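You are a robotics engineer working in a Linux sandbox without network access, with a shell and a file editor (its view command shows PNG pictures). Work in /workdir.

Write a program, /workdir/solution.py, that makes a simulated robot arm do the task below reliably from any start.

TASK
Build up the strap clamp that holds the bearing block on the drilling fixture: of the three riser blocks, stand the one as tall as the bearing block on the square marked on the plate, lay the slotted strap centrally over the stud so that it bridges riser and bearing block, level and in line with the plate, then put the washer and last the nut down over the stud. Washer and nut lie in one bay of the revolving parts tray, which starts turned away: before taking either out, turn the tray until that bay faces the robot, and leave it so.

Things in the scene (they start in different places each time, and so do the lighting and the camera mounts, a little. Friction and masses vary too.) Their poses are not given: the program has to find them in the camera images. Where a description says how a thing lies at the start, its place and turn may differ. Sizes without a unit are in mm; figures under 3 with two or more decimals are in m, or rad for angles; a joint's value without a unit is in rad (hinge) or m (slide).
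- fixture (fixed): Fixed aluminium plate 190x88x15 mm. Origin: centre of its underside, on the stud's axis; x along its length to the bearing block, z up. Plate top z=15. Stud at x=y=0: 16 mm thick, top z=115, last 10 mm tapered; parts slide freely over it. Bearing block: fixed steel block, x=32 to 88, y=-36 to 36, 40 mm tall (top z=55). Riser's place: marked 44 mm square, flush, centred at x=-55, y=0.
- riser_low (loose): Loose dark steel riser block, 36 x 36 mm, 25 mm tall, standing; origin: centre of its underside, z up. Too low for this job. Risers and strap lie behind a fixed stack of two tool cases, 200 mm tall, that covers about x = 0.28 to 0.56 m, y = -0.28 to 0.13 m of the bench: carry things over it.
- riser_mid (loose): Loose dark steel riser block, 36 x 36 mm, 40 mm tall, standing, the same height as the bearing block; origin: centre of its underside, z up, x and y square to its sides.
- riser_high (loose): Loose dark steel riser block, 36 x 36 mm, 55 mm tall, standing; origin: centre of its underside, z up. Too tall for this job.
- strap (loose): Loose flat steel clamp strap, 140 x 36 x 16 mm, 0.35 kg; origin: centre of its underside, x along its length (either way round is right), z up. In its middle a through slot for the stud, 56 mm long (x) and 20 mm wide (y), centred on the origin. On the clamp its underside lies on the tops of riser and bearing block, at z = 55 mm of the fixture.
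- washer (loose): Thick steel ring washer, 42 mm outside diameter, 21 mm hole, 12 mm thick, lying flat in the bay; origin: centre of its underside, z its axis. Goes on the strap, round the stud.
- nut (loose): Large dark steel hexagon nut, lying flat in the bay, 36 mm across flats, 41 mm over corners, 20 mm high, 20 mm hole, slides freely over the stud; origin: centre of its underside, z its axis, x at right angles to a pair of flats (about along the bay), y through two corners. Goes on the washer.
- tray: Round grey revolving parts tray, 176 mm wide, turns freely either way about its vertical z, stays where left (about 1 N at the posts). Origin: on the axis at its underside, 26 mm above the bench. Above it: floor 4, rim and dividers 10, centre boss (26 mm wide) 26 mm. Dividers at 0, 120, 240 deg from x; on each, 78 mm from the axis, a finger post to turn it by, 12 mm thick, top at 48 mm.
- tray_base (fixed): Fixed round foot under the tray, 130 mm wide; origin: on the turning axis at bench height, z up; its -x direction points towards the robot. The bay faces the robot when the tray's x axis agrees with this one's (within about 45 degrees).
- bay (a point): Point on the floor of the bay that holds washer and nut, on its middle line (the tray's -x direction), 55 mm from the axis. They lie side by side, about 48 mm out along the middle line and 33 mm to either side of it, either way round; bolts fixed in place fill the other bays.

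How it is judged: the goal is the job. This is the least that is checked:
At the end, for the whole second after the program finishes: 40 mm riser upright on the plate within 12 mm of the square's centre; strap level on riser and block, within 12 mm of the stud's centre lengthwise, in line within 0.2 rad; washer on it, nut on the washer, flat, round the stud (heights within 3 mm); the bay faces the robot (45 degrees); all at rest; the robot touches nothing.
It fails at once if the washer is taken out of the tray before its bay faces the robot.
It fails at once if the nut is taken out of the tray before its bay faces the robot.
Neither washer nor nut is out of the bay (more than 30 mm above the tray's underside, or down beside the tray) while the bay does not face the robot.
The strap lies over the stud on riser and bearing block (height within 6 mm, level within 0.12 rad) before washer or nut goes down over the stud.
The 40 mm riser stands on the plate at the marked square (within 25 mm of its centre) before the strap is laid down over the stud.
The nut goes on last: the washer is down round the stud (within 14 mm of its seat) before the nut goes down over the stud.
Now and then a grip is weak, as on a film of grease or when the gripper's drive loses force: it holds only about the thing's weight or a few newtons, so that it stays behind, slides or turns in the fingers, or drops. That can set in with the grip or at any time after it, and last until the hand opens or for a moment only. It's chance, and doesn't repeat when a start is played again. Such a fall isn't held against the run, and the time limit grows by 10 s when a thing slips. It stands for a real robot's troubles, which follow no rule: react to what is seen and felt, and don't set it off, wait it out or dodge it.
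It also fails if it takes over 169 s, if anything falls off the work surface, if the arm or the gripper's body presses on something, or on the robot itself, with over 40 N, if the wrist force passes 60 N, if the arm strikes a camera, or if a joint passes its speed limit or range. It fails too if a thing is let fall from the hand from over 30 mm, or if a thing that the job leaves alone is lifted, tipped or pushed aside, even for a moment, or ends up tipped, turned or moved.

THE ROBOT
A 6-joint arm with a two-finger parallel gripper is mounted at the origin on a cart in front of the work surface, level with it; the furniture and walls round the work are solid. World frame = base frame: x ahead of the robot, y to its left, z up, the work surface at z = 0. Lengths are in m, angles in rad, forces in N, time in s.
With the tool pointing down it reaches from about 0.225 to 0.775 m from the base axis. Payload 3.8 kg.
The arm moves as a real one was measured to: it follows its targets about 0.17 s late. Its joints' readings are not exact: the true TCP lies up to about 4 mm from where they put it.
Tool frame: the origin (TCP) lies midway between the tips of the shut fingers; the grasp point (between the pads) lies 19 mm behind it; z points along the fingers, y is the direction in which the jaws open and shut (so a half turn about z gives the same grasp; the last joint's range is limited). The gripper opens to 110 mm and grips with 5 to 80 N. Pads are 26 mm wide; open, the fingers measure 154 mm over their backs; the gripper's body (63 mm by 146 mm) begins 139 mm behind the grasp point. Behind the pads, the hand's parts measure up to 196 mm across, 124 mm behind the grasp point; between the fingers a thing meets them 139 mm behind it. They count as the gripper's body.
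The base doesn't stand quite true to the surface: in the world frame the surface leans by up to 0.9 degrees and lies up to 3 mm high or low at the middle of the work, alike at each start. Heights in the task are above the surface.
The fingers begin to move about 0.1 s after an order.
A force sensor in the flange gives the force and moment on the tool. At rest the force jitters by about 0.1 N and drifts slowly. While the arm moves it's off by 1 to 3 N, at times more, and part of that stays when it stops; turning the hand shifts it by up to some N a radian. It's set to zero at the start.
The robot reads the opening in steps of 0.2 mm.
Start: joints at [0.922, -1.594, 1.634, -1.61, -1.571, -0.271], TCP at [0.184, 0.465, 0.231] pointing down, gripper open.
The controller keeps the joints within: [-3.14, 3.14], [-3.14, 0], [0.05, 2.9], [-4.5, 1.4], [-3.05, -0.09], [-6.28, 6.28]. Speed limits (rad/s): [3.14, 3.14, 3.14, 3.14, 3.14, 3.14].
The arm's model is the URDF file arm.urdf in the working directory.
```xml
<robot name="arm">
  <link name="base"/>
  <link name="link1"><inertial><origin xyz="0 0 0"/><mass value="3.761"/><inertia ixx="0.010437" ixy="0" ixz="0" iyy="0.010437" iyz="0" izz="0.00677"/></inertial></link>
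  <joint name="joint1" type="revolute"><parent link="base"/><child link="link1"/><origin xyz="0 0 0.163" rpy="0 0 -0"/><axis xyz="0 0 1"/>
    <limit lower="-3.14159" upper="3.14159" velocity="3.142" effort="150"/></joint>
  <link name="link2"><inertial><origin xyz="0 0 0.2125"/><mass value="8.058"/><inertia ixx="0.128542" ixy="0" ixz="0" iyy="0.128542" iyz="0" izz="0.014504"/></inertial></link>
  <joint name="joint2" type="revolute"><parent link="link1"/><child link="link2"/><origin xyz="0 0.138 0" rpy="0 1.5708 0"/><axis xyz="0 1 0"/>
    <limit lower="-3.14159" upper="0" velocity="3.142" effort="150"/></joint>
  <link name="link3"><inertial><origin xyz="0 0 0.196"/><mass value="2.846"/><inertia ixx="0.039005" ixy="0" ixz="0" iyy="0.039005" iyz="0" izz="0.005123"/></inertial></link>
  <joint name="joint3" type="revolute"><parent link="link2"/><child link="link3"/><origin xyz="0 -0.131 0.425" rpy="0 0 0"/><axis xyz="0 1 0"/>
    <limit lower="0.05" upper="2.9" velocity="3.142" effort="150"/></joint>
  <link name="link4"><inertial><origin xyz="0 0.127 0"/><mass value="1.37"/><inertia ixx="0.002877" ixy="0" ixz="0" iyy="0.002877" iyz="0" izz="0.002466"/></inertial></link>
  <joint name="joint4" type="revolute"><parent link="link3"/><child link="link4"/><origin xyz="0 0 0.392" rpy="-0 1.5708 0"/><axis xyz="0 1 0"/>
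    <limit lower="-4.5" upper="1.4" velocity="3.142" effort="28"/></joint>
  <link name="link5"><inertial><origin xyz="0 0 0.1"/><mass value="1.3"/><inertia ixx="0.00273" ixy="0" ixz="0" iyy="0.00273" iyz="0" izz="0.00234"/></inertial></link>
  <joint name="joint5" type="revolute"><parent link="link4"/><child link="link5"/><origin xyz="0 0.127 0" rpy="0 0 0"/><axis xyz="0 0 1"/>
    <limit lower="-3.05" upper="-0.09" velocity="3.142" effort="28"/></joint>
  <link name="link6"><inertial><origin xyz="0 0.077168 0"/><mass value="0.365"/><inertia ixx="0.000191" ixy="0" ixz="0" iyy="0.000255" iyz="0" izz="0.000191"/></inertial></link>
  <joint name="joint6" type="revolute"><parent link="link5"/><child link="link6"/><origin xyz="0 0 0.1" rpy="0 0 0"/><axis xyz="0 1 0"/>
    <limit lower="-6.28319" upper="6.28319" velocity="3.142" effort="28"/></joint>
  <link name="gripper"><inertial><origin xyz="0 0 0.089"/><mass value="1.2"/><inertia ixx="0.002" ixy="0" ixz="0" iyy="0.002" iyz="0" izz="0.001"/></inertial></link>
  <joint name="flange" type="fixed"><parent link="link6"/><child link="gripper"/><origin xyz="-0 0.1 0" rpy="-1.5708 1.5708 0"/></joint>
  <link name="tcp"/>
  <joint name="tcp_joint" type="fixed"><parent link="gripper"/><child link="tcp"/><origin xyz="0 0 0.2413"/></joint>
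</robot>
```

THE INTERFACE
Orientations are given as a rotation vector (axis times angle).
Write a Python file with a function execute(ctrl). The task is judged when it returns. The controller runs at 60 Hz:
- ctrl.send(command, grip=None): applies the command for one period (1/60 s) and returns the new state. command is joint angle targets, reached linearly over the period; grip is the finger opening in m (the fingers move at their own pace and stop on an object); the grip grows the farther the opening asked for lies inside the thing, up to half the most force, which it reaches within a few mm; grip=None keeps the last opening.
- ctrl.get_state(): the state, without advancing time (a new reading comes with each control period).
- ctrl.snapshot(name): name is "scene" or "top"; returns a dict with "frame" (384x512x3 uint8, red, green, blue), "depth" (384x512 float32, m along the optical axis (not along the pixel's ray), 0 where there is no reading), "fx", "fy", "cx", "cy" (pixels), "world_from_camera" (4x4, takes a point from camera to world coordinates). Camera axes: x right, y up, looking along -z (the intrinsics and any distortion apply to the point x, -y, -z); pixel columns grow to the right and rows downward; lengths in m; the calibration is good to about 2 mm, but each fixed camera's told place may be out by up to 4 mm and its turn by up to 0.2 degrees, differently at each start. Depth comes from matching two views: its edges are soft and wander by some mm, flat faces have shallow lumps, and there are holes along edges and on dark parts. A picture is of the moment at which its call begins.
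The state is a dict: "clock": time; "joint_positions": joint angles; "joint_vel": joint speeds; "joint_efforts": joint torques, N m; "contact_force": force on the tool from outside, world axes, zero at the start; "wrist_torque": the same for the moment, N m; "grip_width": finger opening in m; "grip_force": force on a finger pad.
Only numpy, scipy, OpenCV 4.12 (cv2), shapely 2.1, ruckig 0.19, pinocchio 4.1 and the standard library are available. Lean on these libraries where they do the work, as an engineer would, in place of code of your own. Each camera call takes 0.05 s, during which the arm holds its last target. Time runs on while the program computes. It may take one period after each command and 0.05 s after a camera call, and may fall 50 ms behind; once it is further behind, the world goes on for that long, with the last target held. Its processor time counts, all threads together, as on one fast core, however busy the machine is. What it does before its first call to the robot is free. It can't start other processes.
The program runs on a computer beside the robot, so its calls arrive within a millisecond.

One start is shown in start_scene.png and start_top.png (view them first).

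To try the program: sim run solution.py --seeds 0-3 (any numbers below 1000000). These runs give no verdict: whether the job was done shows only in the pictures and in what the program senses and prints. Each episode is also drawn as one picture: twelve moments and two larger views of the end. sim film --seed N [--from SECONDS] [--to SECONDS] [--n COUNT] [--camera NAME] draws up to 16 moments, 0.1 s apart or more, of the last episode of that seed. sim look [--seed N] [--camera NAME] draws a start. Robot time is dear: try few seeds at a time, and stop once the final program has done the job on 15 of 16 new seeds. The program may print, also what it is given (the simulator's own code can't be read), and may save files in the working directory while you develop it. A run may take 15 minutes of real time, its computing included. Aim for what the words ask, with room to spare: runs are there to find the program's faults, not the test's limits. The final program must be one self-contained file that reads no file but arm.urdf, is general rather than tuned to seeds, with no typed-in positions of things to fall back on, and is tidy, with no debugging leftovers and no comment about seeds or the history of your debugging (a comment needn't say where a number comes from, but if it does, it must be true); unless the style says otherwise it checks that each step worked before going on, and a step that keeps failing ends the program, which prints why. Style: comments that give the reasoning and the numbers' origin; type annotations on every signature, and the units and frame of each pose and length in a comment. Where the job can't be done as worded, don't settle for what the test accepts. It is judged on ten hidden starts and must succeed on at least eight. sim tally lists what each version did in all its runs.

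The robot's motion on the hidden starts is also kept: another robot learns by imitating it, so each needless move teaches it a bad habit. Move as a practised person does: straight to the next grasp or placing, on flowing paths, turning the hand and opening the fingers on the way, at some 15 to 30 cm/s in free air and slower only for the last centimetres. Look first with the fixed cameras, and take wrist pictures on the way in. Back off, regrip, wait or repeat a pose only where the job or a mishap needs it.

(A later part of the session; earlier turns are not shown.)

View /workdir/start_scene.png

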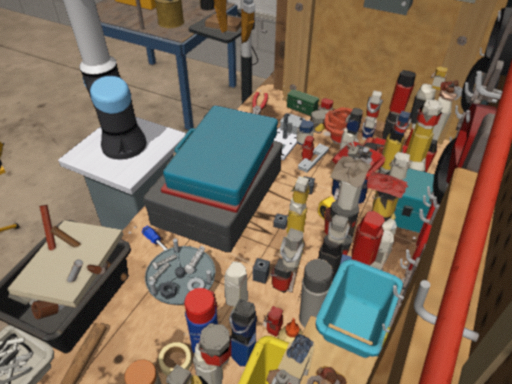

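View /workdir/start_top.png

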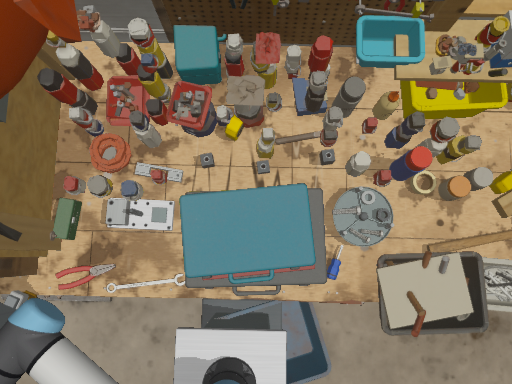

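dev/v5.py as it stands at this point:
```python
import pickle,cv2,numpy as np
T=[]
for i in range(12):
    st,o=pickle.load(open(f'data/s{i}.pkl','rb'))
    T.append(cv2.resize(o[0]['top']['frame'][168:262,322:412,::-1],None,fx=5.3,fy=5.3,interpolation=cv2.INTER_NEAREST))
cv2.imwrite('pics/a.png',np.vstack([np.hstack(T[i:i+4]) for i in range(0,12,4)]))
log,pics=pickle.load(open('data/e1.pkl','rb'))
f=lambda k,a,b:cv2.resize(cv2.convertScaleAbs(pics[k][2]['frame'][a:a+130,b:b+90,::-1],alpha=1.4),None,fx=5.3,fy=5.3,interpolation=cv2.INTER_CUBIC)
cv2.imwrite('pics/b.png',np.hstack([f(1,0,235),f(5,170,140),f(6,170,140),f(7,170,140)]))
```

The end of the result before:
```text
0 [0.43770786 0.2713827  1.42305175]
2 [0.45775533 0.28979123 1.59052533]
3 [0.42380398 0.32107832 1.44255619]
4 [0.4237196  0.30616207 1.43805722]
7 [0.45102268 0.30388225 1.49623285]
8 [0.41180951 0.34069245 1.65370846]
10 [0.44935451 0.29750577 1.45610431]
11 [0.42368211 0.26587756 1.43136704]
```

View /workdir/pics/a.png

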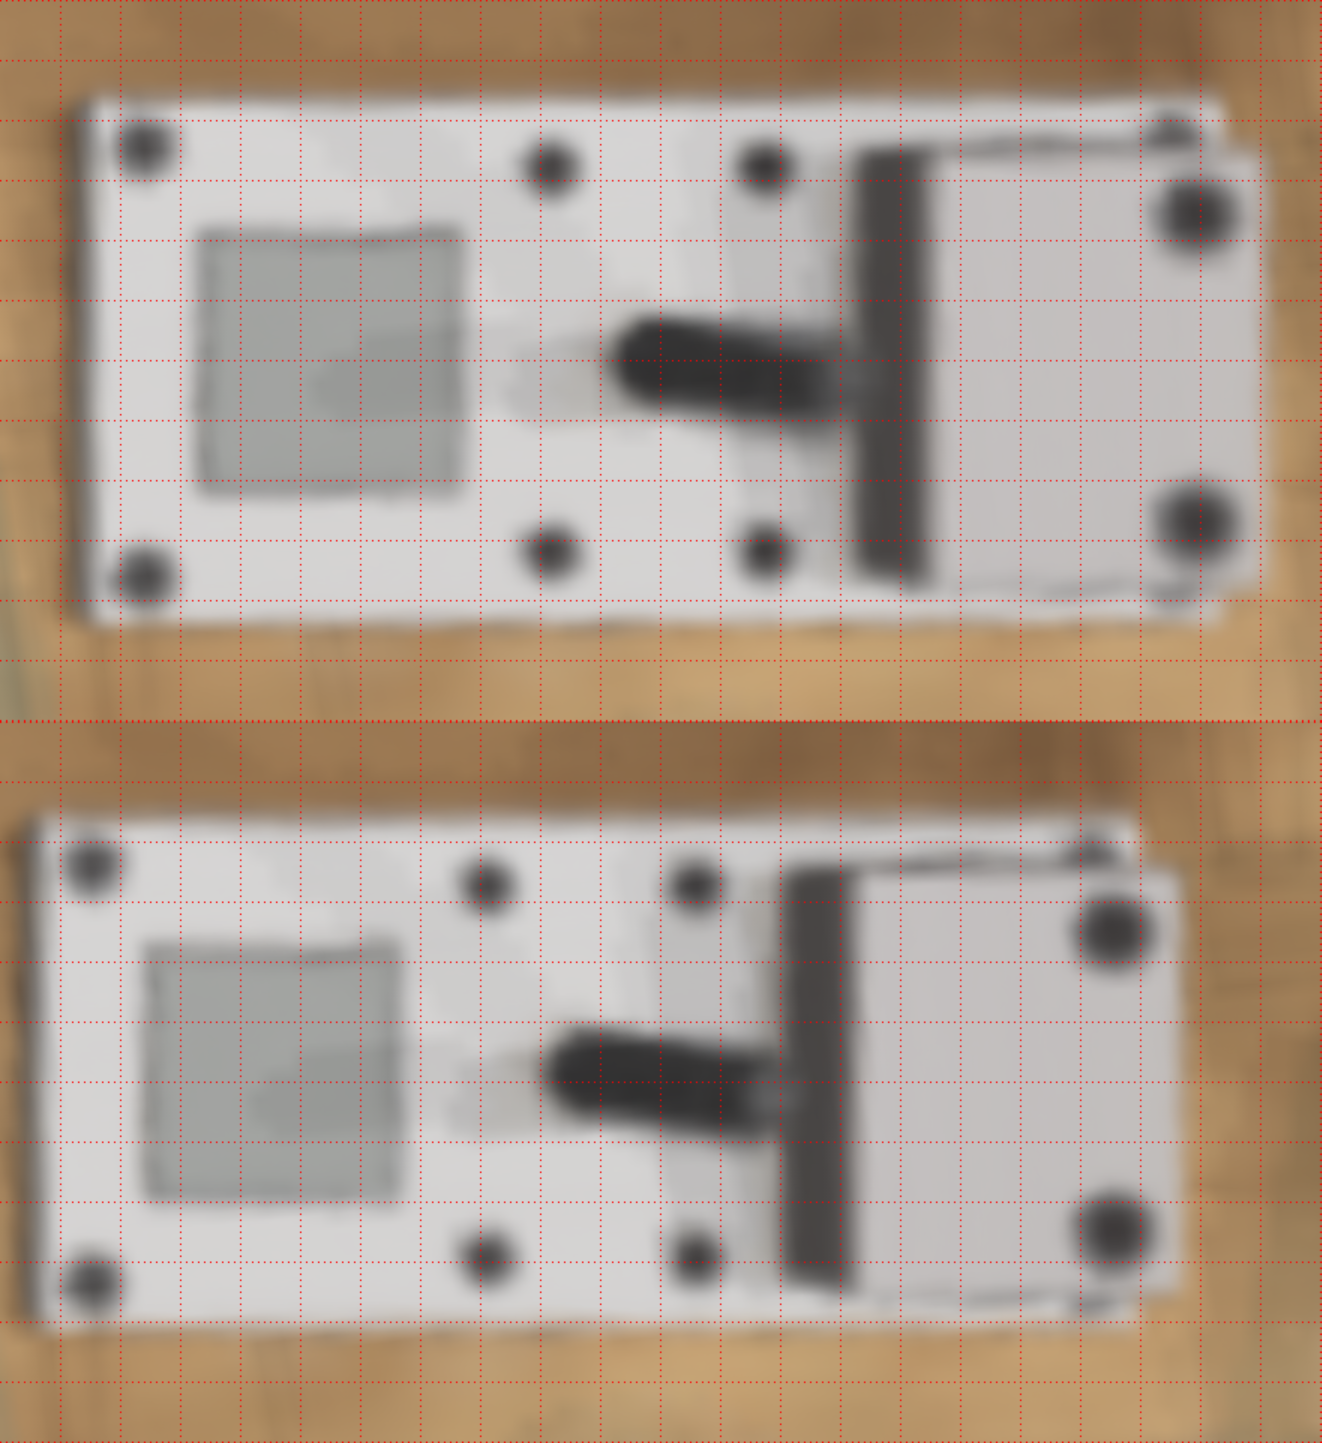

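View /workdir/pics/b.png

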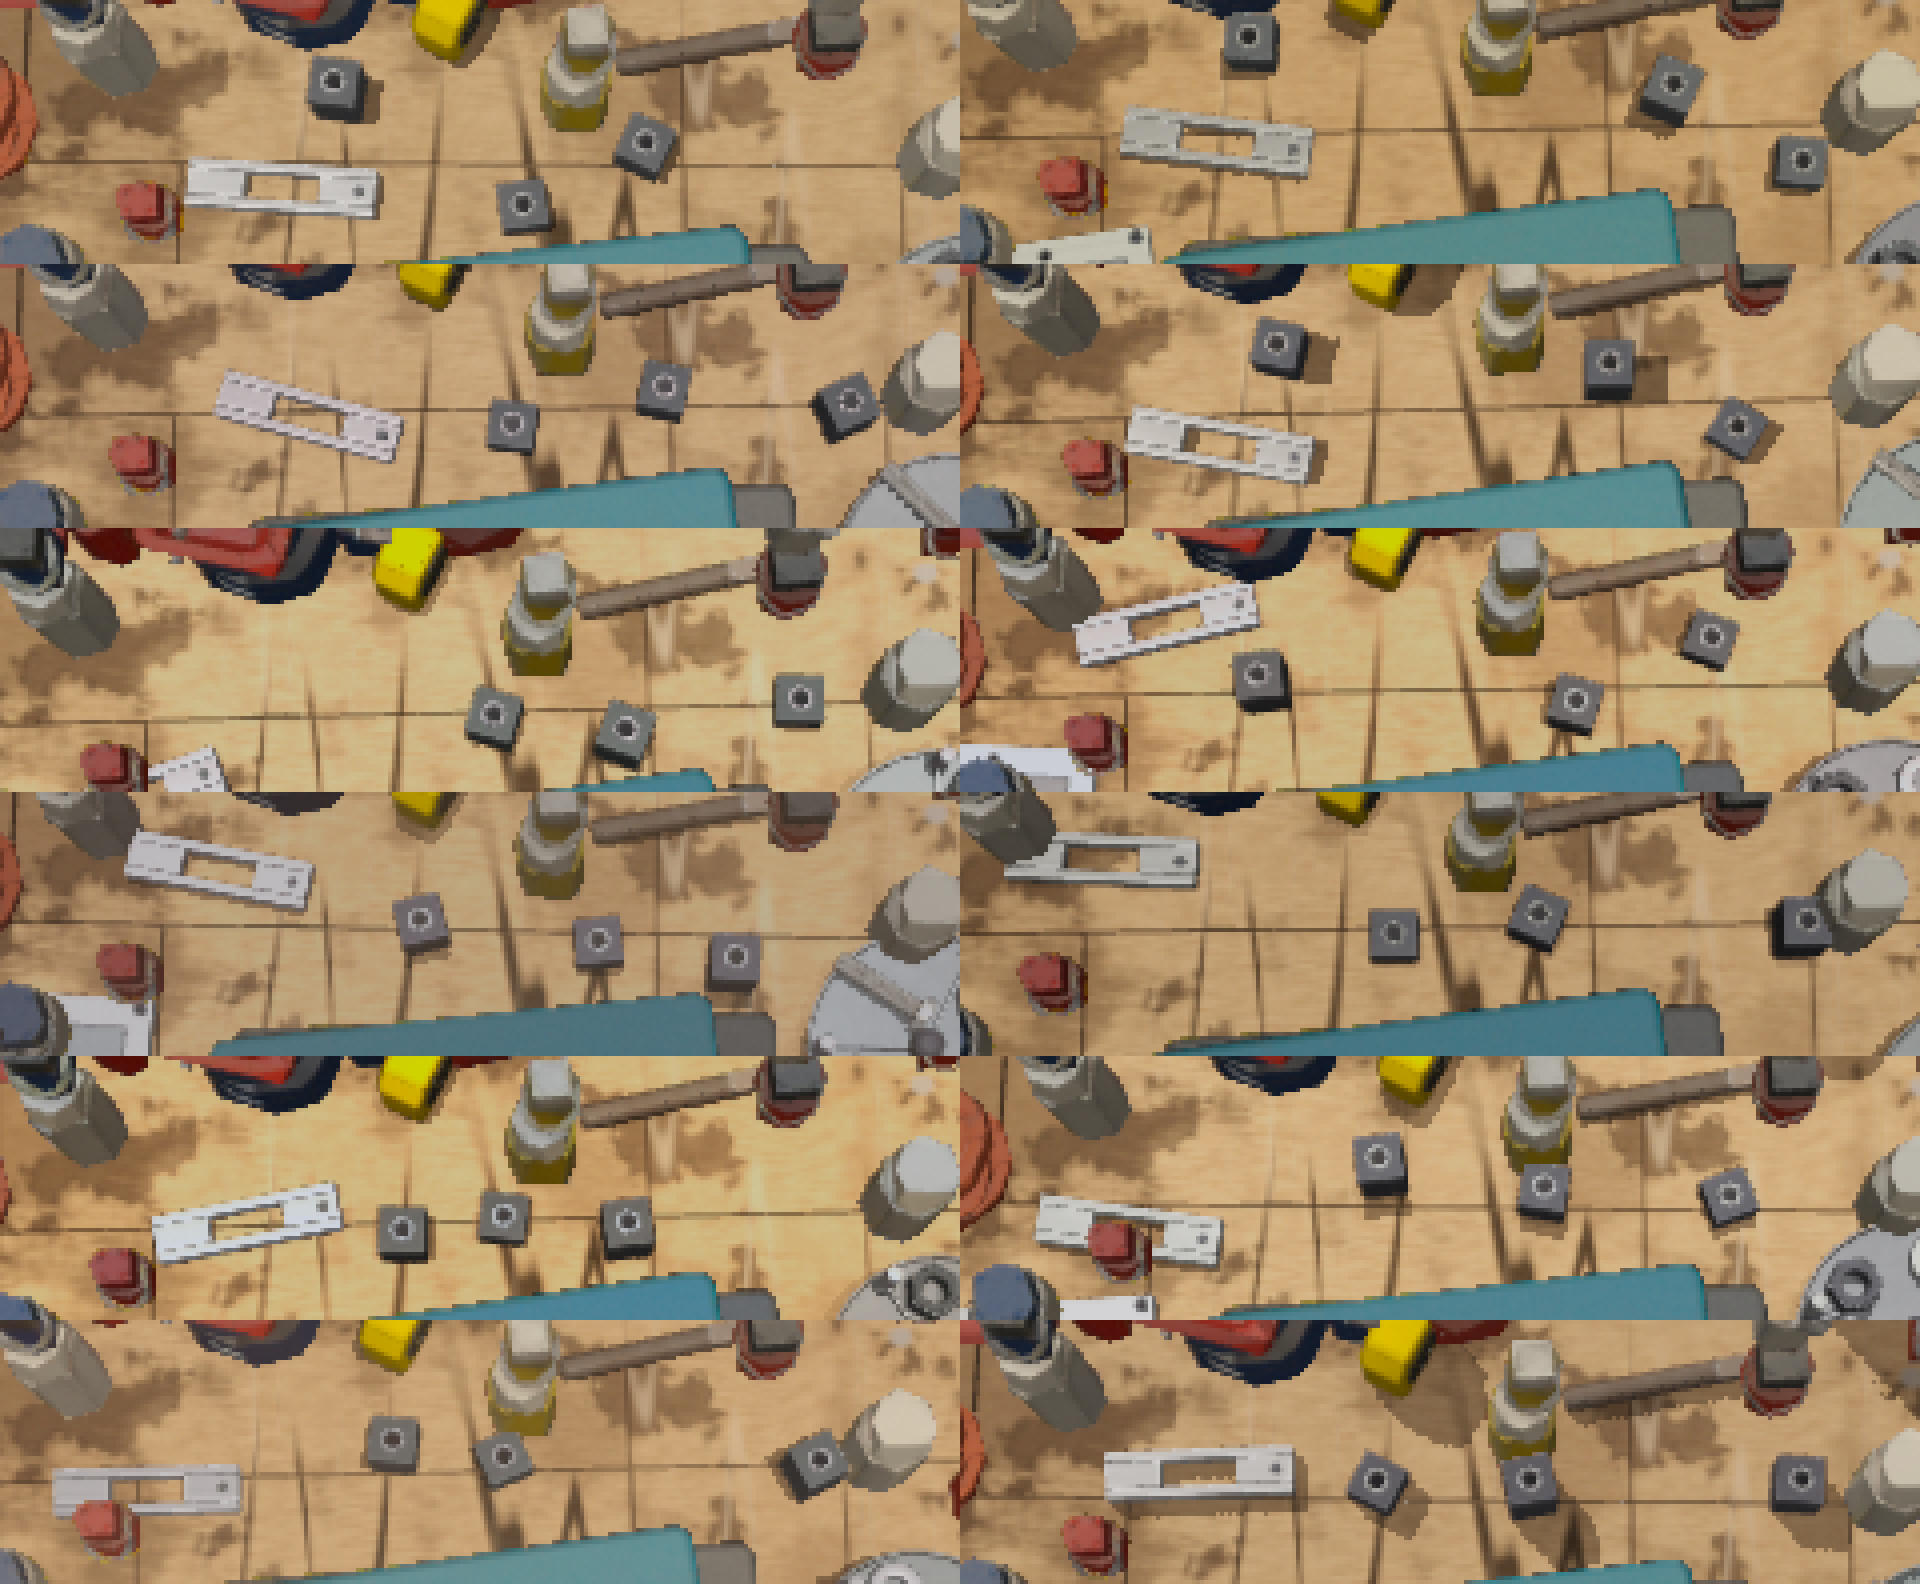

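```bash
cd /workdir; cat > dev/a_percept.py <<'E'
"""Build up the strap clamp: turn the tray, then riser, strap, washer and nut.

Units are m, rad, N and s. Two frames are used. Both are meant to be the world frame, but they
differ by some mm:
  seen frame: where the top camera's calibration puts things;
  arm frame:  where the joint readings put the TCP.
The tray is turned first. The circle that the hand is led along then shows where the tray's axis
is in the arm frame, which ties the two frames together before any fine work. It also lets the
camera check the turned tray while the arm, which hides what is under it, works elsewhere.

A thing's pose is [x, y, z, yaw] of its origin (seen frame unless said otherwise).
A hand pose is [x, y, z, yaw, pitch] of the TCP: at yaw = pitch = 0 the fingers point down and the
jaws move along world y; pitch leans the hand about the jaws' direction.
"""
from __future__ import annotations

import itertools
from dataclasses import dataclass
from typing import Any, Callable, Iterable, Sequence

import cv2
import numpy as np
import pinocchio as pin
from scipy import ndimage, optimize

Array = np.ndarray
MM = 1e-3
DT = 1 / 60

# Sizes from the task description; heights are above the thing's own origin.
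PLATE_TOP, BLOCK_TOP, STUD_TOP, TAPER = 15 * MM, 55 * MM, 115 * MM, 10 * MM
SQUARE_X = -55 * MM
RISER_HEIGHTS = (25 * MM, 40 * MM, 55 * MM)
TRAY_Z = 26 * MM                      # tray's origin above the bench
TRAY_FLOOR, TRAY_RIM, POST_TOP = 4 * MM, 10 * MM, 48 * MM
POST_RADIUS = 78 * MM                 # from the tray's axis
POST_ANGLES = np.radians([0, 120, 240])
BAY_SPOTS = np.array([[-48, 33], [-48, -33]]) * MM   # tray frame: washer and nut, either way round
CASES_AREA = ((0.28, 0.56), (-0.28, 0.13))           # world x and y ranges of the tool cases
REACH = (0.225, 0.775)                               # from the base axis, tool pointing down

# The part of the bench that is searched and mapped, as a grid (world x, y).
CELL = 4 * MM
GRID_X, GRID_Y = np.arange(0.24, 0.80, CELL), np.arange(-0.62, 0.52, CELL)


class Failure(Exception):
    """The job cannot go on."""


class Mishap(Exception):
    """A step went wrong; it is worth looking and trying again."""


def wrap(angle: Any, period: float = 2 * np.pi) -> Any:
    return (angle + period / 2) % period - period / 2


def unit(angle: Any) -> Array:
    return np.stack([np.cos(angle), np.sin(angle)], -1)


def turned(xy: Any, angle: Any) -> Array:
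    """Plane vectors (..., 2) turned by `angle`."""
    xy, c, s = np.asarray(xy), np.cos(angle), np.sin(angle)
    return np.stack([c * xy[..., 0] - s * xy[..., 1], s * xy[..., 0] + c * xy[..., 1]], -1)


def on(parent: Array, x: float = 0.0, y: float = 0.0, z: float = 0.0) -> Array:
    """Pose of the point (x, y, z) of the parent's frame, turned like the parent."""
    return parent + np.r_[turned([x, y], parent[3]), z, 0.0]


# ---------------------------------------------------------------- what things look like
# A model is a table of edge samples in the thing's own frame, one row each:
#   x, y, outward normal (2), height where the edge faces away from the camera, height where it
#   faces it (an outline runs along the foot of a visible wall), and the weights of "brighter
#   inside" and "greyer inside". Steel is grey; the bench's wood is strongly coloured.
# The builders take mm. Sizes that the task does not give (screws, holes, the ring on a riser)
# were measured in rectified pictures from the top camera.

def edges(points: Array, normals: Array, z: float, foot: float | None, bright: float, grey: float) -> Array:
    rest = [z * MM, (z if foot is None else foot) * MM, bright, grey]
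    return np.hstack([points * MM, normals, np.tile(rest, (len(points), 1))])


def circle(x: float, y: float, radius: float, z: float, foot: float | None = None,
           bright: float = 0.0, grey: float = 0.0, hole: bool = False) -> Array:
    normals = unit(np.linspace(0, 2 * np.pi, int(np.clip(1.5 * radius, 8, 60)) // 2 * 2, endpoint=False))
    return edges([x, y] + radius * normals, -normals if hole else normals, z, foot, bright, grey)


def polygon(corners: Array, z: float, foot: float | None = None,
            bright: float = 0.0, grey: float = 0.0, hole: bool = False) -> Array:
    """`corners` run anticlockwise."""
    rows = []
    for a, b in zip(corners, np.roll(corners, -1, 0)):
        length = np.linalg.norm(b - a)
        count = int(np.clip(length / 5, 4, 16))
        normal = turned((b - a) / length, np.pi / 2 if hole else -np.pi / 2)
        points = a + np.outer((np.arange(count) + 0.5) / count, b - a)
        rows.append(edges(points, np.tile(normal, (count, 1)), z, foot, bright, grey))
    return np.vstack(rows)


def rectangle(length: float, width: float, x: float = 0.0) -> Array:
    return np.array([[1, 1], [-1, 1], [-1, -1], [1, -1]]) * [length / 2, width / 2] + [x, 0]


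def riser_model(height: float) -> Array:
    return np.vstack([polygon(rectangle(36, 36), height / MM, 0, bright=-0.5, grey=1),
                      circle(0, 0, 5.5, height / MM, bright=-2.5),
                      circle(0, 0, 10, height / MM, bright=1)])


FIXTURE_MODEL = np.vstack(
    [polygon(rectangle(190, 88), 15, bright=0.5), polygon(rectangle(190, 88), 15, 0, grey=0.3),
     polygon(rectangle(44, 44, -55), 15, bright=-1)]
    + [circle(x, side * y, radius, z, bright=-1) for side in (1, -1)
       for x, y, radius, z in ((-86, 36, 5, 15), (-18, 32, 4.5, 15), (18, 32, 4.5, 15), (76, 25, 6.5, 55))])
TRAY_MODEL = np.vstack([circle(0, 0, 88, 10, 0, grey=1), circle(0, 0, 13, 26, 4, bright=-1)])
POSTS_MODEL = np.vstack([circle(*(78 * unit(a)), 6, z, bright=bright) for a in POST_ANGLES
                         for z, bright in ((48, 1), (14, -1))])   # white tops, dark stems
STRAP_MODEL = np.vstack([polygon(rectangle(140, 36), 16, bright=1), polygon(rectangle(140, 36), 16, 0, grey=0.5),
                         polygon(rectangle(56, 20), 16, bright=1, hole=True)])
WASHER_MODEL = np.vstack([circle(0, 0, 21, 12, bright=1), circle(0, 0, 10.5, 12, bright=1, hole=True)])
NUT_MODEL = np.vstack([polygon(20.8 * unit(np.radians(np.arange(30, 390, 60))), 20, 0, bright=-1),
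                       circle(0, 0, 10, 20, 0, bright=-0.7, hole=True)])


class View:
    """Pictures from one fixed camera, averaged, since the depth's lumps change with each."""

    def __init__(self, shots: Sequence[dict]) -> None:
        self.shot = shots[0]
        self.rotation, self.eye = self.shot["world_from_camera"][:3, :3], self.shot["world_from_camera"][:3, 3]
        self.colour = sum(s["frame"].astype(np.float32) for s in shots) / len(shots)
        readings = sum((s["depth"] > 0).astype(np.float32) for s in shots)
        self.depth = sum(s["depth"] for s in shots) / np.maximum(readings, 1)
        red, green, blue = cv2.split(cv2.GaussianBlur(self.colour, (0, 0), 0.5))
        high, low = cv2.max(cv2.max(red, green), blue), cv2.min(cv2.min(red, green), blue)
        self.saturation = (high - low) / (high + 10)
        brightness = red + green + blue
        # Scaled so that a clear edge is a step of about 1 in either channel, whatever the light.
        self.features = cv2.merge([brightness / (0.3 * float(brightness.mean())), self.saturation / -0.2])

    def sample(self, image: Array, points: Array) -> Array:
        """Values of `image` where the points (m, n, 3; seen frame) appear."""
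        local = (points - self.eye) @ self.rotation
        column = self.shot["cx"] - self.shot["fx"] * local[..., 0] / local[..., 2]
        row = self.shot["cy"] + self.shot["fy"] * local[..., 1] / local[..., 2]
        return cv2.remap(image, column.astype(np.float32), row.astype(np.float32), cv2.INTER_LINEAR,
                         borderMode=cv2.BORDER_REPLICATE)

    def cloud(self) -> Array:
        """The point (seen frame) at each pixel; NaN where there is no reading."""
        row, column = np.indices(self.depth.shape, dtype=np.float32)
        depth = np.where(self.depth > 0, self.depth, np.nan)
        local = np.stack([(column - self.shot["cx"]) / self.shot["fx"] * depth,
                          (self.shot["cy"] - row) / self.shot["fy"] * depth, -depth], -1)
        return local @ self.rotation.T + self.eye

    def score(self, model: Array, poses: Array, step: float = 2 * MM) -> Array:
        """How well the model's edges show at each pose, -1 to 1, comparing `step` to either side.

        Each sample's say is capped, so clutter that hides part of a thing costs only its share.
        """
        xy = poses[:, None, :2] + turned(model[:, :2], poses[:, 3:])
        normal = turned(model[:, 2:4], poses[:, 3:])
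        facing = np.sum(normal * (self.eye[:2] - xy), -1) > 0
        z = poses[:, 2:3] + np.where(facing, model[:, 5], model[:, 4])
        inside, outside = (self.sample(self.features, np.dstack([xy + s * normal, z])) for s in (-step, step))
        contrast = inside - outside
        return np.sum(contrast / np.sqrt(1 + contrast ** 2) * model[:, 6:], (1, 2)) / np.abs(model[:, 6:]).sum()

    def fit(self, model: Array, guess: Array, shift: float, turns: Iterable[float] = (0.0,)) -> tuple[Array, float]:
        """Best pose within `shift` of the guess, starting from each of `turns`, and its score."""
        steps = np.linspace(-shift, shift, 2 * int(np.ceil(shift / (3 * MM))) + 1)
        poses = guess + np.array(list(itertools.product(steps, steps, [0.0], turns)))
        pose = poses[np.argmax(self.score(model, poses, 3 * MM))]
        size = np.linalg.norm(model[:, :2], axis=1).max()
        stencil = np.array(list(itertools.product((0, -1, 1), (0, -1, 1), [0], (0, -1 / size, 1 / size))))
        for step in (1.5, 1.5, 0.8, 0.4, 0.2, 0.1):
            poses = pose + stencil * step * MM
            scores = self.score(model, poses)
            pose = poses[np.argmax(scores)]
        return pose, float(scores.max())


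# ---------------------------------------------------------------- finding things

class Bench:
    """The bench's plane and the heights of what stands on it (seen frame)."""

    def __init__(self, top: View, side: View) -> None:
        self.cloud = top.cloud()
        points = self.mapped(self.cloud[::4, ::4][top.saturation[::4, ::4] > 0.3])
        points = points[np.abs(points[:, 2]) < 30 * MM]
        self.middle = np.median(points[:, :2], 0)
        design = np.c_[points[:, :2] - self.middle, np.ones(len(points))]
        plane = optimize.least_squares(lambda p: design @ p - points[:, 2], np.zeros(3),
                                       loss="cauchy", f_scale=3 * MM).x
        # Depth reads up to 10 mm long or short, while the bench is within 3 mm of z = 0 at the
        # middle of the work. So only the slope is used, and the offset corrects the depth.
        self.slope, self.depth_error = plane[:2], plane[2]
        self.heights = self.height_map(self.cloud)
        self.cases = self.find_cases(np.maximum(self.heights, self.height_map(side.cloud())))

    @staticmethod
    def mapped(points: Array) -> Array:
        """Those of the points (n, 3) that lie over the grid, and not high overhead."""
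        return points[(points[:, 0] > GRID_X[0]) & (points[:, 0] < GRID_X[-1]) & (points[:, 1] > GRID_Y[0])
                      & (points[:, 1] < GRID_Y[-1]) & (points[:, 2] < 0.27)]

    @staticmethod
    def cell(xy: Array) -> tuple[Array, Array]:
        index = np.rint((xy - [GRID_X[0], GRID_Y[0]]) / CELL).astype(int)
        return np.clip(index[..., 0], 0, len(GRID_X) - 1), np.clip(index[..., 1], 0, len(GRID_Y) - 1)

    def z(self, xy: Array) -> Array:
        return (xy - self.middle) @ self.slope

    def height_map(self, cloud: Array) -> Array:
        points = self.mapped(cloud.reshape(-1, 3))
        heights = np.zeros((len(GRID_X), len(GRID_Y)), np.float32)
        np.maximum.at(heights, self.cell(points[:, :2]), points[:, 2].astype(np.float32))
        return cv2.medianBlur(cv2.morphologyEx(heights, cv2.MORPH_CLOSE, np.ones((2, 2))), 3)

    def find_cases(self, heights: Array) -> Array:
        """The lower and the upper tool case, as solids."""
        (x0, x1), (y0, y1) = CASES_AREA
        near = np.outer((GRID_X > x0 - 0.02) & (GRID_X < x1 + 0.02), (GRID_Y > y0 - 0.02) & (GRID_Y < y1 + 0.02))
        solids = []
        for above, top in ((0.10, 0.14), (0.165, 0.205)):   # their lids are seen at 0.13 and 0.20
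            labels, _ = ndimage.label(ndimage.binary_opening(near & (heights > above), np.ones((7, 7))))
            if not labels.any():
                raise Failure("the tool cases are not to be seen")
            i, j = np.nonzero(labels == np.argmax(np.bincount(labels[labels > 0])))
            centre, size, angle = cv2.minAreaRect(np.c_[GRID_X[i], GRID_Y[j]].astype(np.float32))
            solids.append([*centre, np.radians(angle), size[0] / 2, size[1] / 2, 0.0, top])
        return np.array(solids)


def grey_patches(view: View, bench: Bench, length: float, width: float, z: float, count: int) -> list[Array]:
    """Poses of the `count` best grey rectangles of this size with their tops `z` above the bench."""
    xy = np.stack(np.meshgrid(GRID_X, GRID_Y, indexing="ij"), -1)
    grey = np.clip((0.33 - view.sample(view.saturation, np.dstack([xy, bench.z(xy) + z]))) / 0.15, 0, 1)
    half = int((np.hypot(length, width) / 2 + 3 * CELL) / CELL)
    offsets = np.stack(np.mgrid[-half:half + 1, -half:half + 1], -1) * CELL
    yaws = np.arange(0, np.pi, np.pi / 20) if length > width else np.array([0, np.pi / 4])
    responses = []
    for yaw in yaws:
        beyond = np.max(np.abs(turned(offsets, -yaw)) - [length / 2, width / 2], -1)
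        inside, border = beyond < 0, (beyond > CELL) & (beyond < 4 * CELL)
        responses.append(cv2.filter2D(grey, -1, inside / inside.sum() - border / border.sum()))
    best = np.max(responses, 0)
    peaks = (best == ndimage.maximum_filter(best, 7)) & (np.linalg.norm(xy, axis=-1) < REACH[1])
    order = np.argwhere(peaks)[np.argsort(-best[peaks])[:count]]
    return [np.r_[xy[i, j], bench.z(xy[i, j]), yaws[np.argmax([r[i, j] for r in responses])]] for i, j in order]


def best_fit(name: str, fits: Iterable[tuple[Array, float]], least: float) -> Array:
    pose, score = max(fits, key=lambda fit: fit[1])
    DBG(name, pose, score)
    if score < least:
        raise Failure(f"the {name} is not to be seen (best match {score:.2f})")
    return pose


def find_fixture(view: View, bench: Bench) -> Array:
    turns = np.add.outer([0, np.pi], [-0.12, -0.06, 0, 0.06, 0.12]).ravel()
    guesses = grey_patches(view, bench, 0.190, 0.088, PLATE_TOP, 3)
    # The block's top leans out past the plate in the picture, so the grey patch is off centre.
    return best_fit("fixture", (view.fit(FIXTURE_MODEL, g, 12 * MM, turns) for g in guesses), 0.15)


def find_strap(view: View, bench: Bench) -> Array:
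    guesses = grey_patches(view, bench, 0.140, 0.036, 16 * MM, 5)
    return best_fit("strap", (view.fit(STRAP_MODEL, on(g, x), 6 * MM, (-0.08, 0, 0.08))
                              for g in guesses for x in (-15 * MM, 0, 15 * MM)), 0.2)


def find_tray(view: View, bench: Bench) -> Array:
    """Pose of the tray's axis; its yaw is left to `read_tray`."""
    guesses = grey_patches(view, bench, 0.156, 0.156, TRAY_Z + TRAY_RIM, 3)   # a square of equal area
    return best_fit("tray", (view.fit(TRAY_MODEL, on(g, z=TRAY_Z), 15 * MM) for g in guesses), 0.3)


def read_tray(view: View, tray: Array) -> tuple[Array, Array, Array]:
    """Poses of tray, washer and nut, given the tray's axis.

    The posts give the turn up to a third of a revolution; a bright and a dark ring side by side
    tell which bay is meant.
    """
    poses = np.tile(tray, (120, 1))
    poses[:, 3] = np.radians(np.arange(120))
    yaw = poses[np.argmax(view.score(POSTS_MODEL, poses, 3 * MM)), 3]
    options = []
    for third, spots in itertools.product(POST_ANGLES, (BAY_SPOTS, BAY_SPOTS[::-1])):
        pose = np.r_[tray[:3], yaw + third]
        washer, washer_score = view.fit(WASHER_MODEL, on(pose, *spots[0], TRAY_FLOOR), 3 * MM)
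        nut, nut_score = view.fit(NUT_MODEL, on(pose, *spots[1], TRAY_FLOOR), 3 * MM, np.radians([-20, -10, 0, 10, 20]))
        options.append((np.array([pose, washer, nut]), washer_score + nut_score))
    DBG('opts', np.array([o[1] for o in options]))
    return tuple(best_fit("bay with washer and nut", options, 0.4))


def find_risers(view: View, bench: Bench, tray: Array) -> list[Array]:
    """Poses of the low, the 40 mm and the high riser."""
    heights = np.nan_to_num(bench.cloud[..., 2]).astype(np.float32)
    turns = np.radians(np.arange(0, 90, 10))
    found = []
    for guess in grey_patches(view, bench, 0.040, 0.040, 30 * MM, 14):
        pose, score = view.fit(riser_model(RISER_HEIGHTS[1]), guess, 6 * MM, turns)
        top = pose[:3] + [0, 0, RISER_HEIGHTS[1]]
        patch = top + np.array([[x, y, 0] for x in (-1, 0, 1) for y in (-1, 0, 1)]) * 5 * MM
        height = np.median(view.sample(heights, patch[None])) - pose[2] - bench.depth_error
        apart = all(np.linalg.norm(pose[:2] - other[2][:2]) > 30 * MM for other in found)
        if apart and 10 * MM < height < 90 * MM and np.linalg.norm(pose[:2] - tray[:2]) > 90 * MM:
            found.append((score, height, top))
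    DBG('risers', np.array(sorted([[f[0], f[1]*1e3] for f in found])[::-1][:5]).ravel())
    found = sorted(found, key=lambda f: -f[0])[:3]
    if len(found) < 3:
        raise Failure("the three risers are not all to be seen")
    # Each misfit is capped, so that one height spoilt by a tall neighbour cannot outvote the others.
    order = min(itertools.permutations(found), key=lambda risers: sum(
        min(abs(r[1] - h), 12 * MM) * r[0] for r, h in zip(risers, RISER_HEIGHTS)))
    poses = []
    for (_, _, top), height in zip(order, RISER_HEIGHTS):
        xy = top[:2] + (view.eye[:2] - top[:2]) * (height - RISER_HEIGHTS[1]) / (view.eye[2] - top[2])
        poses.append(best_fit("riser", [view.fit(riser_model(height), np.r_[xy, bench.z(xy), 0], 3 * MM, turns)], 0.0))
    return poses
E
cat > dev/t1.py <<'E'
import pickle,time,sys,glob
import numpy as np
np.set_printoptions(precision=3,suppress=True,linewidth=170)
def DBG(*a):print('   ',*[np.round(x,3).ravel() if not isinstance(x,str) else x for x in a])
exec(open('dev/a_percept.py').read())
cv2.setNumThreads(1)
T=[]
def draw(im,v,model,p,col):
    xy=p[:2]+turned(model[:,:2],p[3]);n=turned(model[:,2:4],p[3]);z=p[2]+np.where(np.sum(n*(v.eye[:2]-xy),-1)>0,model[:,5],model[:,4])
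    l=(np.c_[xy,z]-v.eye)@v.rotation;u=v.shot['cx']-v.shot['fx']*l[:,0]/l[:,2];w=v.shot['cy']+v.shot['fy']*l[:,1]/l[:,2]
    for a,b in zip(u,w):cv2.circle(im,(int((a+.5)*6),int((b+.5)*6)),1,col,-1)
for i in sys.argv[1:]:
    st,o=pickle.load(open(f'data/s{i}.pkl','rb'));print(i)
    t=[time.process_time()]
    v=View([x['top'] for x in o]);b=Bench(v,View([o[0]['scene']]));t.append(time.process_time())
    f=find_fixture(v,b);t.append(time.process_time());s=find_strap(v,b);t.append(time.process_time());tr,w,n=read_tray(v,find_tray(v,b));t.append(time.process_time());r=find_risers(v,b,tr);t.append(time.process_time())
    print('   ',np.diff(t),b.slope,b.cases.ravel());print('    in tray',turned(w[:2]-tr[:2],-tr[3])*1e3,turned(n[:2]-tr[:2],-tr[3])*1e3,np.degrees(wrap(n[3]-tr[3],np.pi/3)),np.degrees(wrap(tr[3]-np.arctan2(tr[1],tr[0])-np.pi)))
    im=cv2.resize(o[0]['top']['frame'][...,::-1],None,fx=6,fy=6,interpolation=cv2.INTER_CUBIC)
    for m,p in((FIXTURE_MODEL,f),(STRAP_MODEL,s),(TRAY_MODEL,tr),(POSTS_MODEL,tr),(WASHER_MODEL,w),(NUT_MODEL,n)):draw(im,v,m,p,(0,0,255))
    for h,p,c in zip(RISER_HEIGHTS,r,((255,0,0),(0,255,0),(0,0,255))):draw(im,v,riser_model(h),p,c)
    T.append(cv2.resize(im[125*6:265*6,85*6:415*6],None,fx=.5,fy=.5,interpolation=cv2.INTER_AREA))
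cv2.imwrite('pics/a.png',np.vstack([np.hstack(T[i:i+2]) for i in range(0,len(T),2)]))
E
OMP_NUM_THREADS=1 python dev/t1.py 0 1 2 3 4 5 6 7 8 9 10 11
```

View /workdir/pics/a.png

```text
0
    fixture [ 0.438  0.272 -0.002  1.426] [0.783]
    strap [ 0.611  0.132 -0.001  1.519] [0.781]
    tray [ 0.488 -0.379  0.028  0.776] [0.718]
    opts [0.167 0.308 1.328 0.262 0.243 0.216]
    bay with washer and nut [ 0.488 -0.379  0.028  2.845  0.524 -0.424  0.032  2.783  0.542 -0.36   0.032  2.804] [1.328]
    risers [ 0.713 51.594  0.669 36.911  0.639 23.804  0.347 18.35   0.214 13.274]
    riser [ 0.597 -0.049  0.001  0.17 ] [0.679]
    riser [ 0.641 -0.138  0.001  1.136] [0.668]
    riser [ 0.682  0.09  -0.    -0.097] [0.723]
    [0.059 0.254 0.17  0.056 0.092] [ 0.003 -0.006] [ 0.424 -0.058  0.018  0.135  0.197  0.     0.14   0.434 -0.04   0.111  0.11   0.17   0.     0.205]
    in tray [-48.  33.] [-46.273 -33.518] -2.3350804273336205 20.799327982460024
1
    fixture [ 0.5    0.267 -0.001  1.705] [0.67]
    strap [ 0.619  0.128 -0.001  1.435] [0.622]
    tray [ 0.479 -0.417  0.028  0.034] [0.692]
    opts [0.155 0.4   1.406 0.287 0.258 0.385]
    bay with washer and nut [ 0.479 -0.417  0.028  3.526  0.536 -0.43   0.032  3.74   0.509 -0.368  0.032  3.439] [1.406]
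    risers [ 0.632 54.444  0.632 41.59   0.61  24.136  0.224 16.56   0.107 64.049]
    riser [ 0.594 -0.305  0.002  1.443] [0.68]
    riser [ 0.691  0.1   -0.    -0.072] [0.634]
    riser [ 0.647 -0.208  0.001  1.192] [0.638]
    [0.046 0.174 0.138 0.045 0.077] [ 0.002 -0.005] [ 0.421 -0.058  0.062  0.134  0.198  0.     0.14   0.433 -0.039  0.128  0.113  0.173  0.     0.205]
    in tray [-47.499  32.905] [-46.09  -33.879] -4.962045908083924 63.01796253732548
2
    fixture [ 0.458  0.289 -0.003  1.597] [0.779]
    strap [ 0.624  0.102 -0.001  1.29 ] [0.682]
    tray [ 0.498 -0.375  0.029  0.017] [0.744]
    opts [1.366 0.19  0.297 0.254 0.303 0.402]
    bay with washer and nut [ 0.498 -0.375  0.029  1.414  0.456 -0.417  0.033  1.485  0.522 -0.425  0.033  1.454] [1.366]
    risers [ 0.692 38.042  0.686 57.785  0.644 24.692  0.227 16.766  0.204 11.735]
    riser [ 0.613 -0.052  0.001  1.417] [0.702]
    riser [ 0.637 -0.165  0.002  1.329] [0.692]
    riser [ 0.621 -0.3    0.003  0.387] [0.654]
    [0.039 0.194 0.134 0.046 0.066] [ 0.001 -0.009] [ 0.42  -0.06   0.065  0.134  0.191  0.     0.14   0.432 -0.042  0.124  0.108  0.167  0.     0.205]
    in tray [-47.268  34.128] [-45.542 -31.902] 2.3350804273335948 -61.96278635663161
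3
    fixture [ 0.424  0.322 -0.002  1.45 ] [0.762]
    strap [ 0.608  0.138 -0.     1.367] [0.749]
    tray [ 0.51  -0.411  0.027 -0.05 ] [0.712]
    opts [1.26  0.334 0.142 0.309 0.293 0.333]
    bay with washer and nut [ 0.51  -0.411  0.027  1.501  0.474 -0.456  0.031  1.463  0.537 -0.461  0.031  1.506] [1.26]
    risers [ 0.717 34.764  0.65  52.633  0.591 23.907  0.307 17.12   0.227 88.809]
    riser [ 0.608 -0.254  0.001  0.967] [0.664]
    riser [0.679 0.09  0.    1.32 ] [0.717]
    riser [ 0.654 -0.158  0.001 -0.017] [0.663]
    [0.038 0.186 0.137 0.043 0.074] [ 0.004 -0.004] [ 0.422 -0.059  0.068  0.131  0.195  0.     0.14   0.433 -0.038  0.111  0.111  0.169  0.     0.205]
    in tray [-47.053  32.364] [-47.847 -30.884] 0.2918850534166962 -55.099684257682945
4
    fixture [ 0.424  0.306 -0.002  1.441] [0.753]
    strap [ 0.373 -0.257  0.002 -0.053] [0.169]
Traceback (most recent call last):
  File "/workdir/dev/t1.py", line 16, in <module>
    f=find_fixture(v,b);t.append(time.process_time());s=find_strap(v,b);t.append(time.process_time());tr,w,n=read_tray(v,find_tray(v,b));t.append(time.process_time());r=find_risers(v,b,tr);t.append(time.process_time())
                                                        ~~~~~~~~~~^^^^^
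  File "<string>", line 279, in find_strap
  File "<string>", line 266, in best_fit
Failure: the strap is not to be seen (best match 0.17)
```

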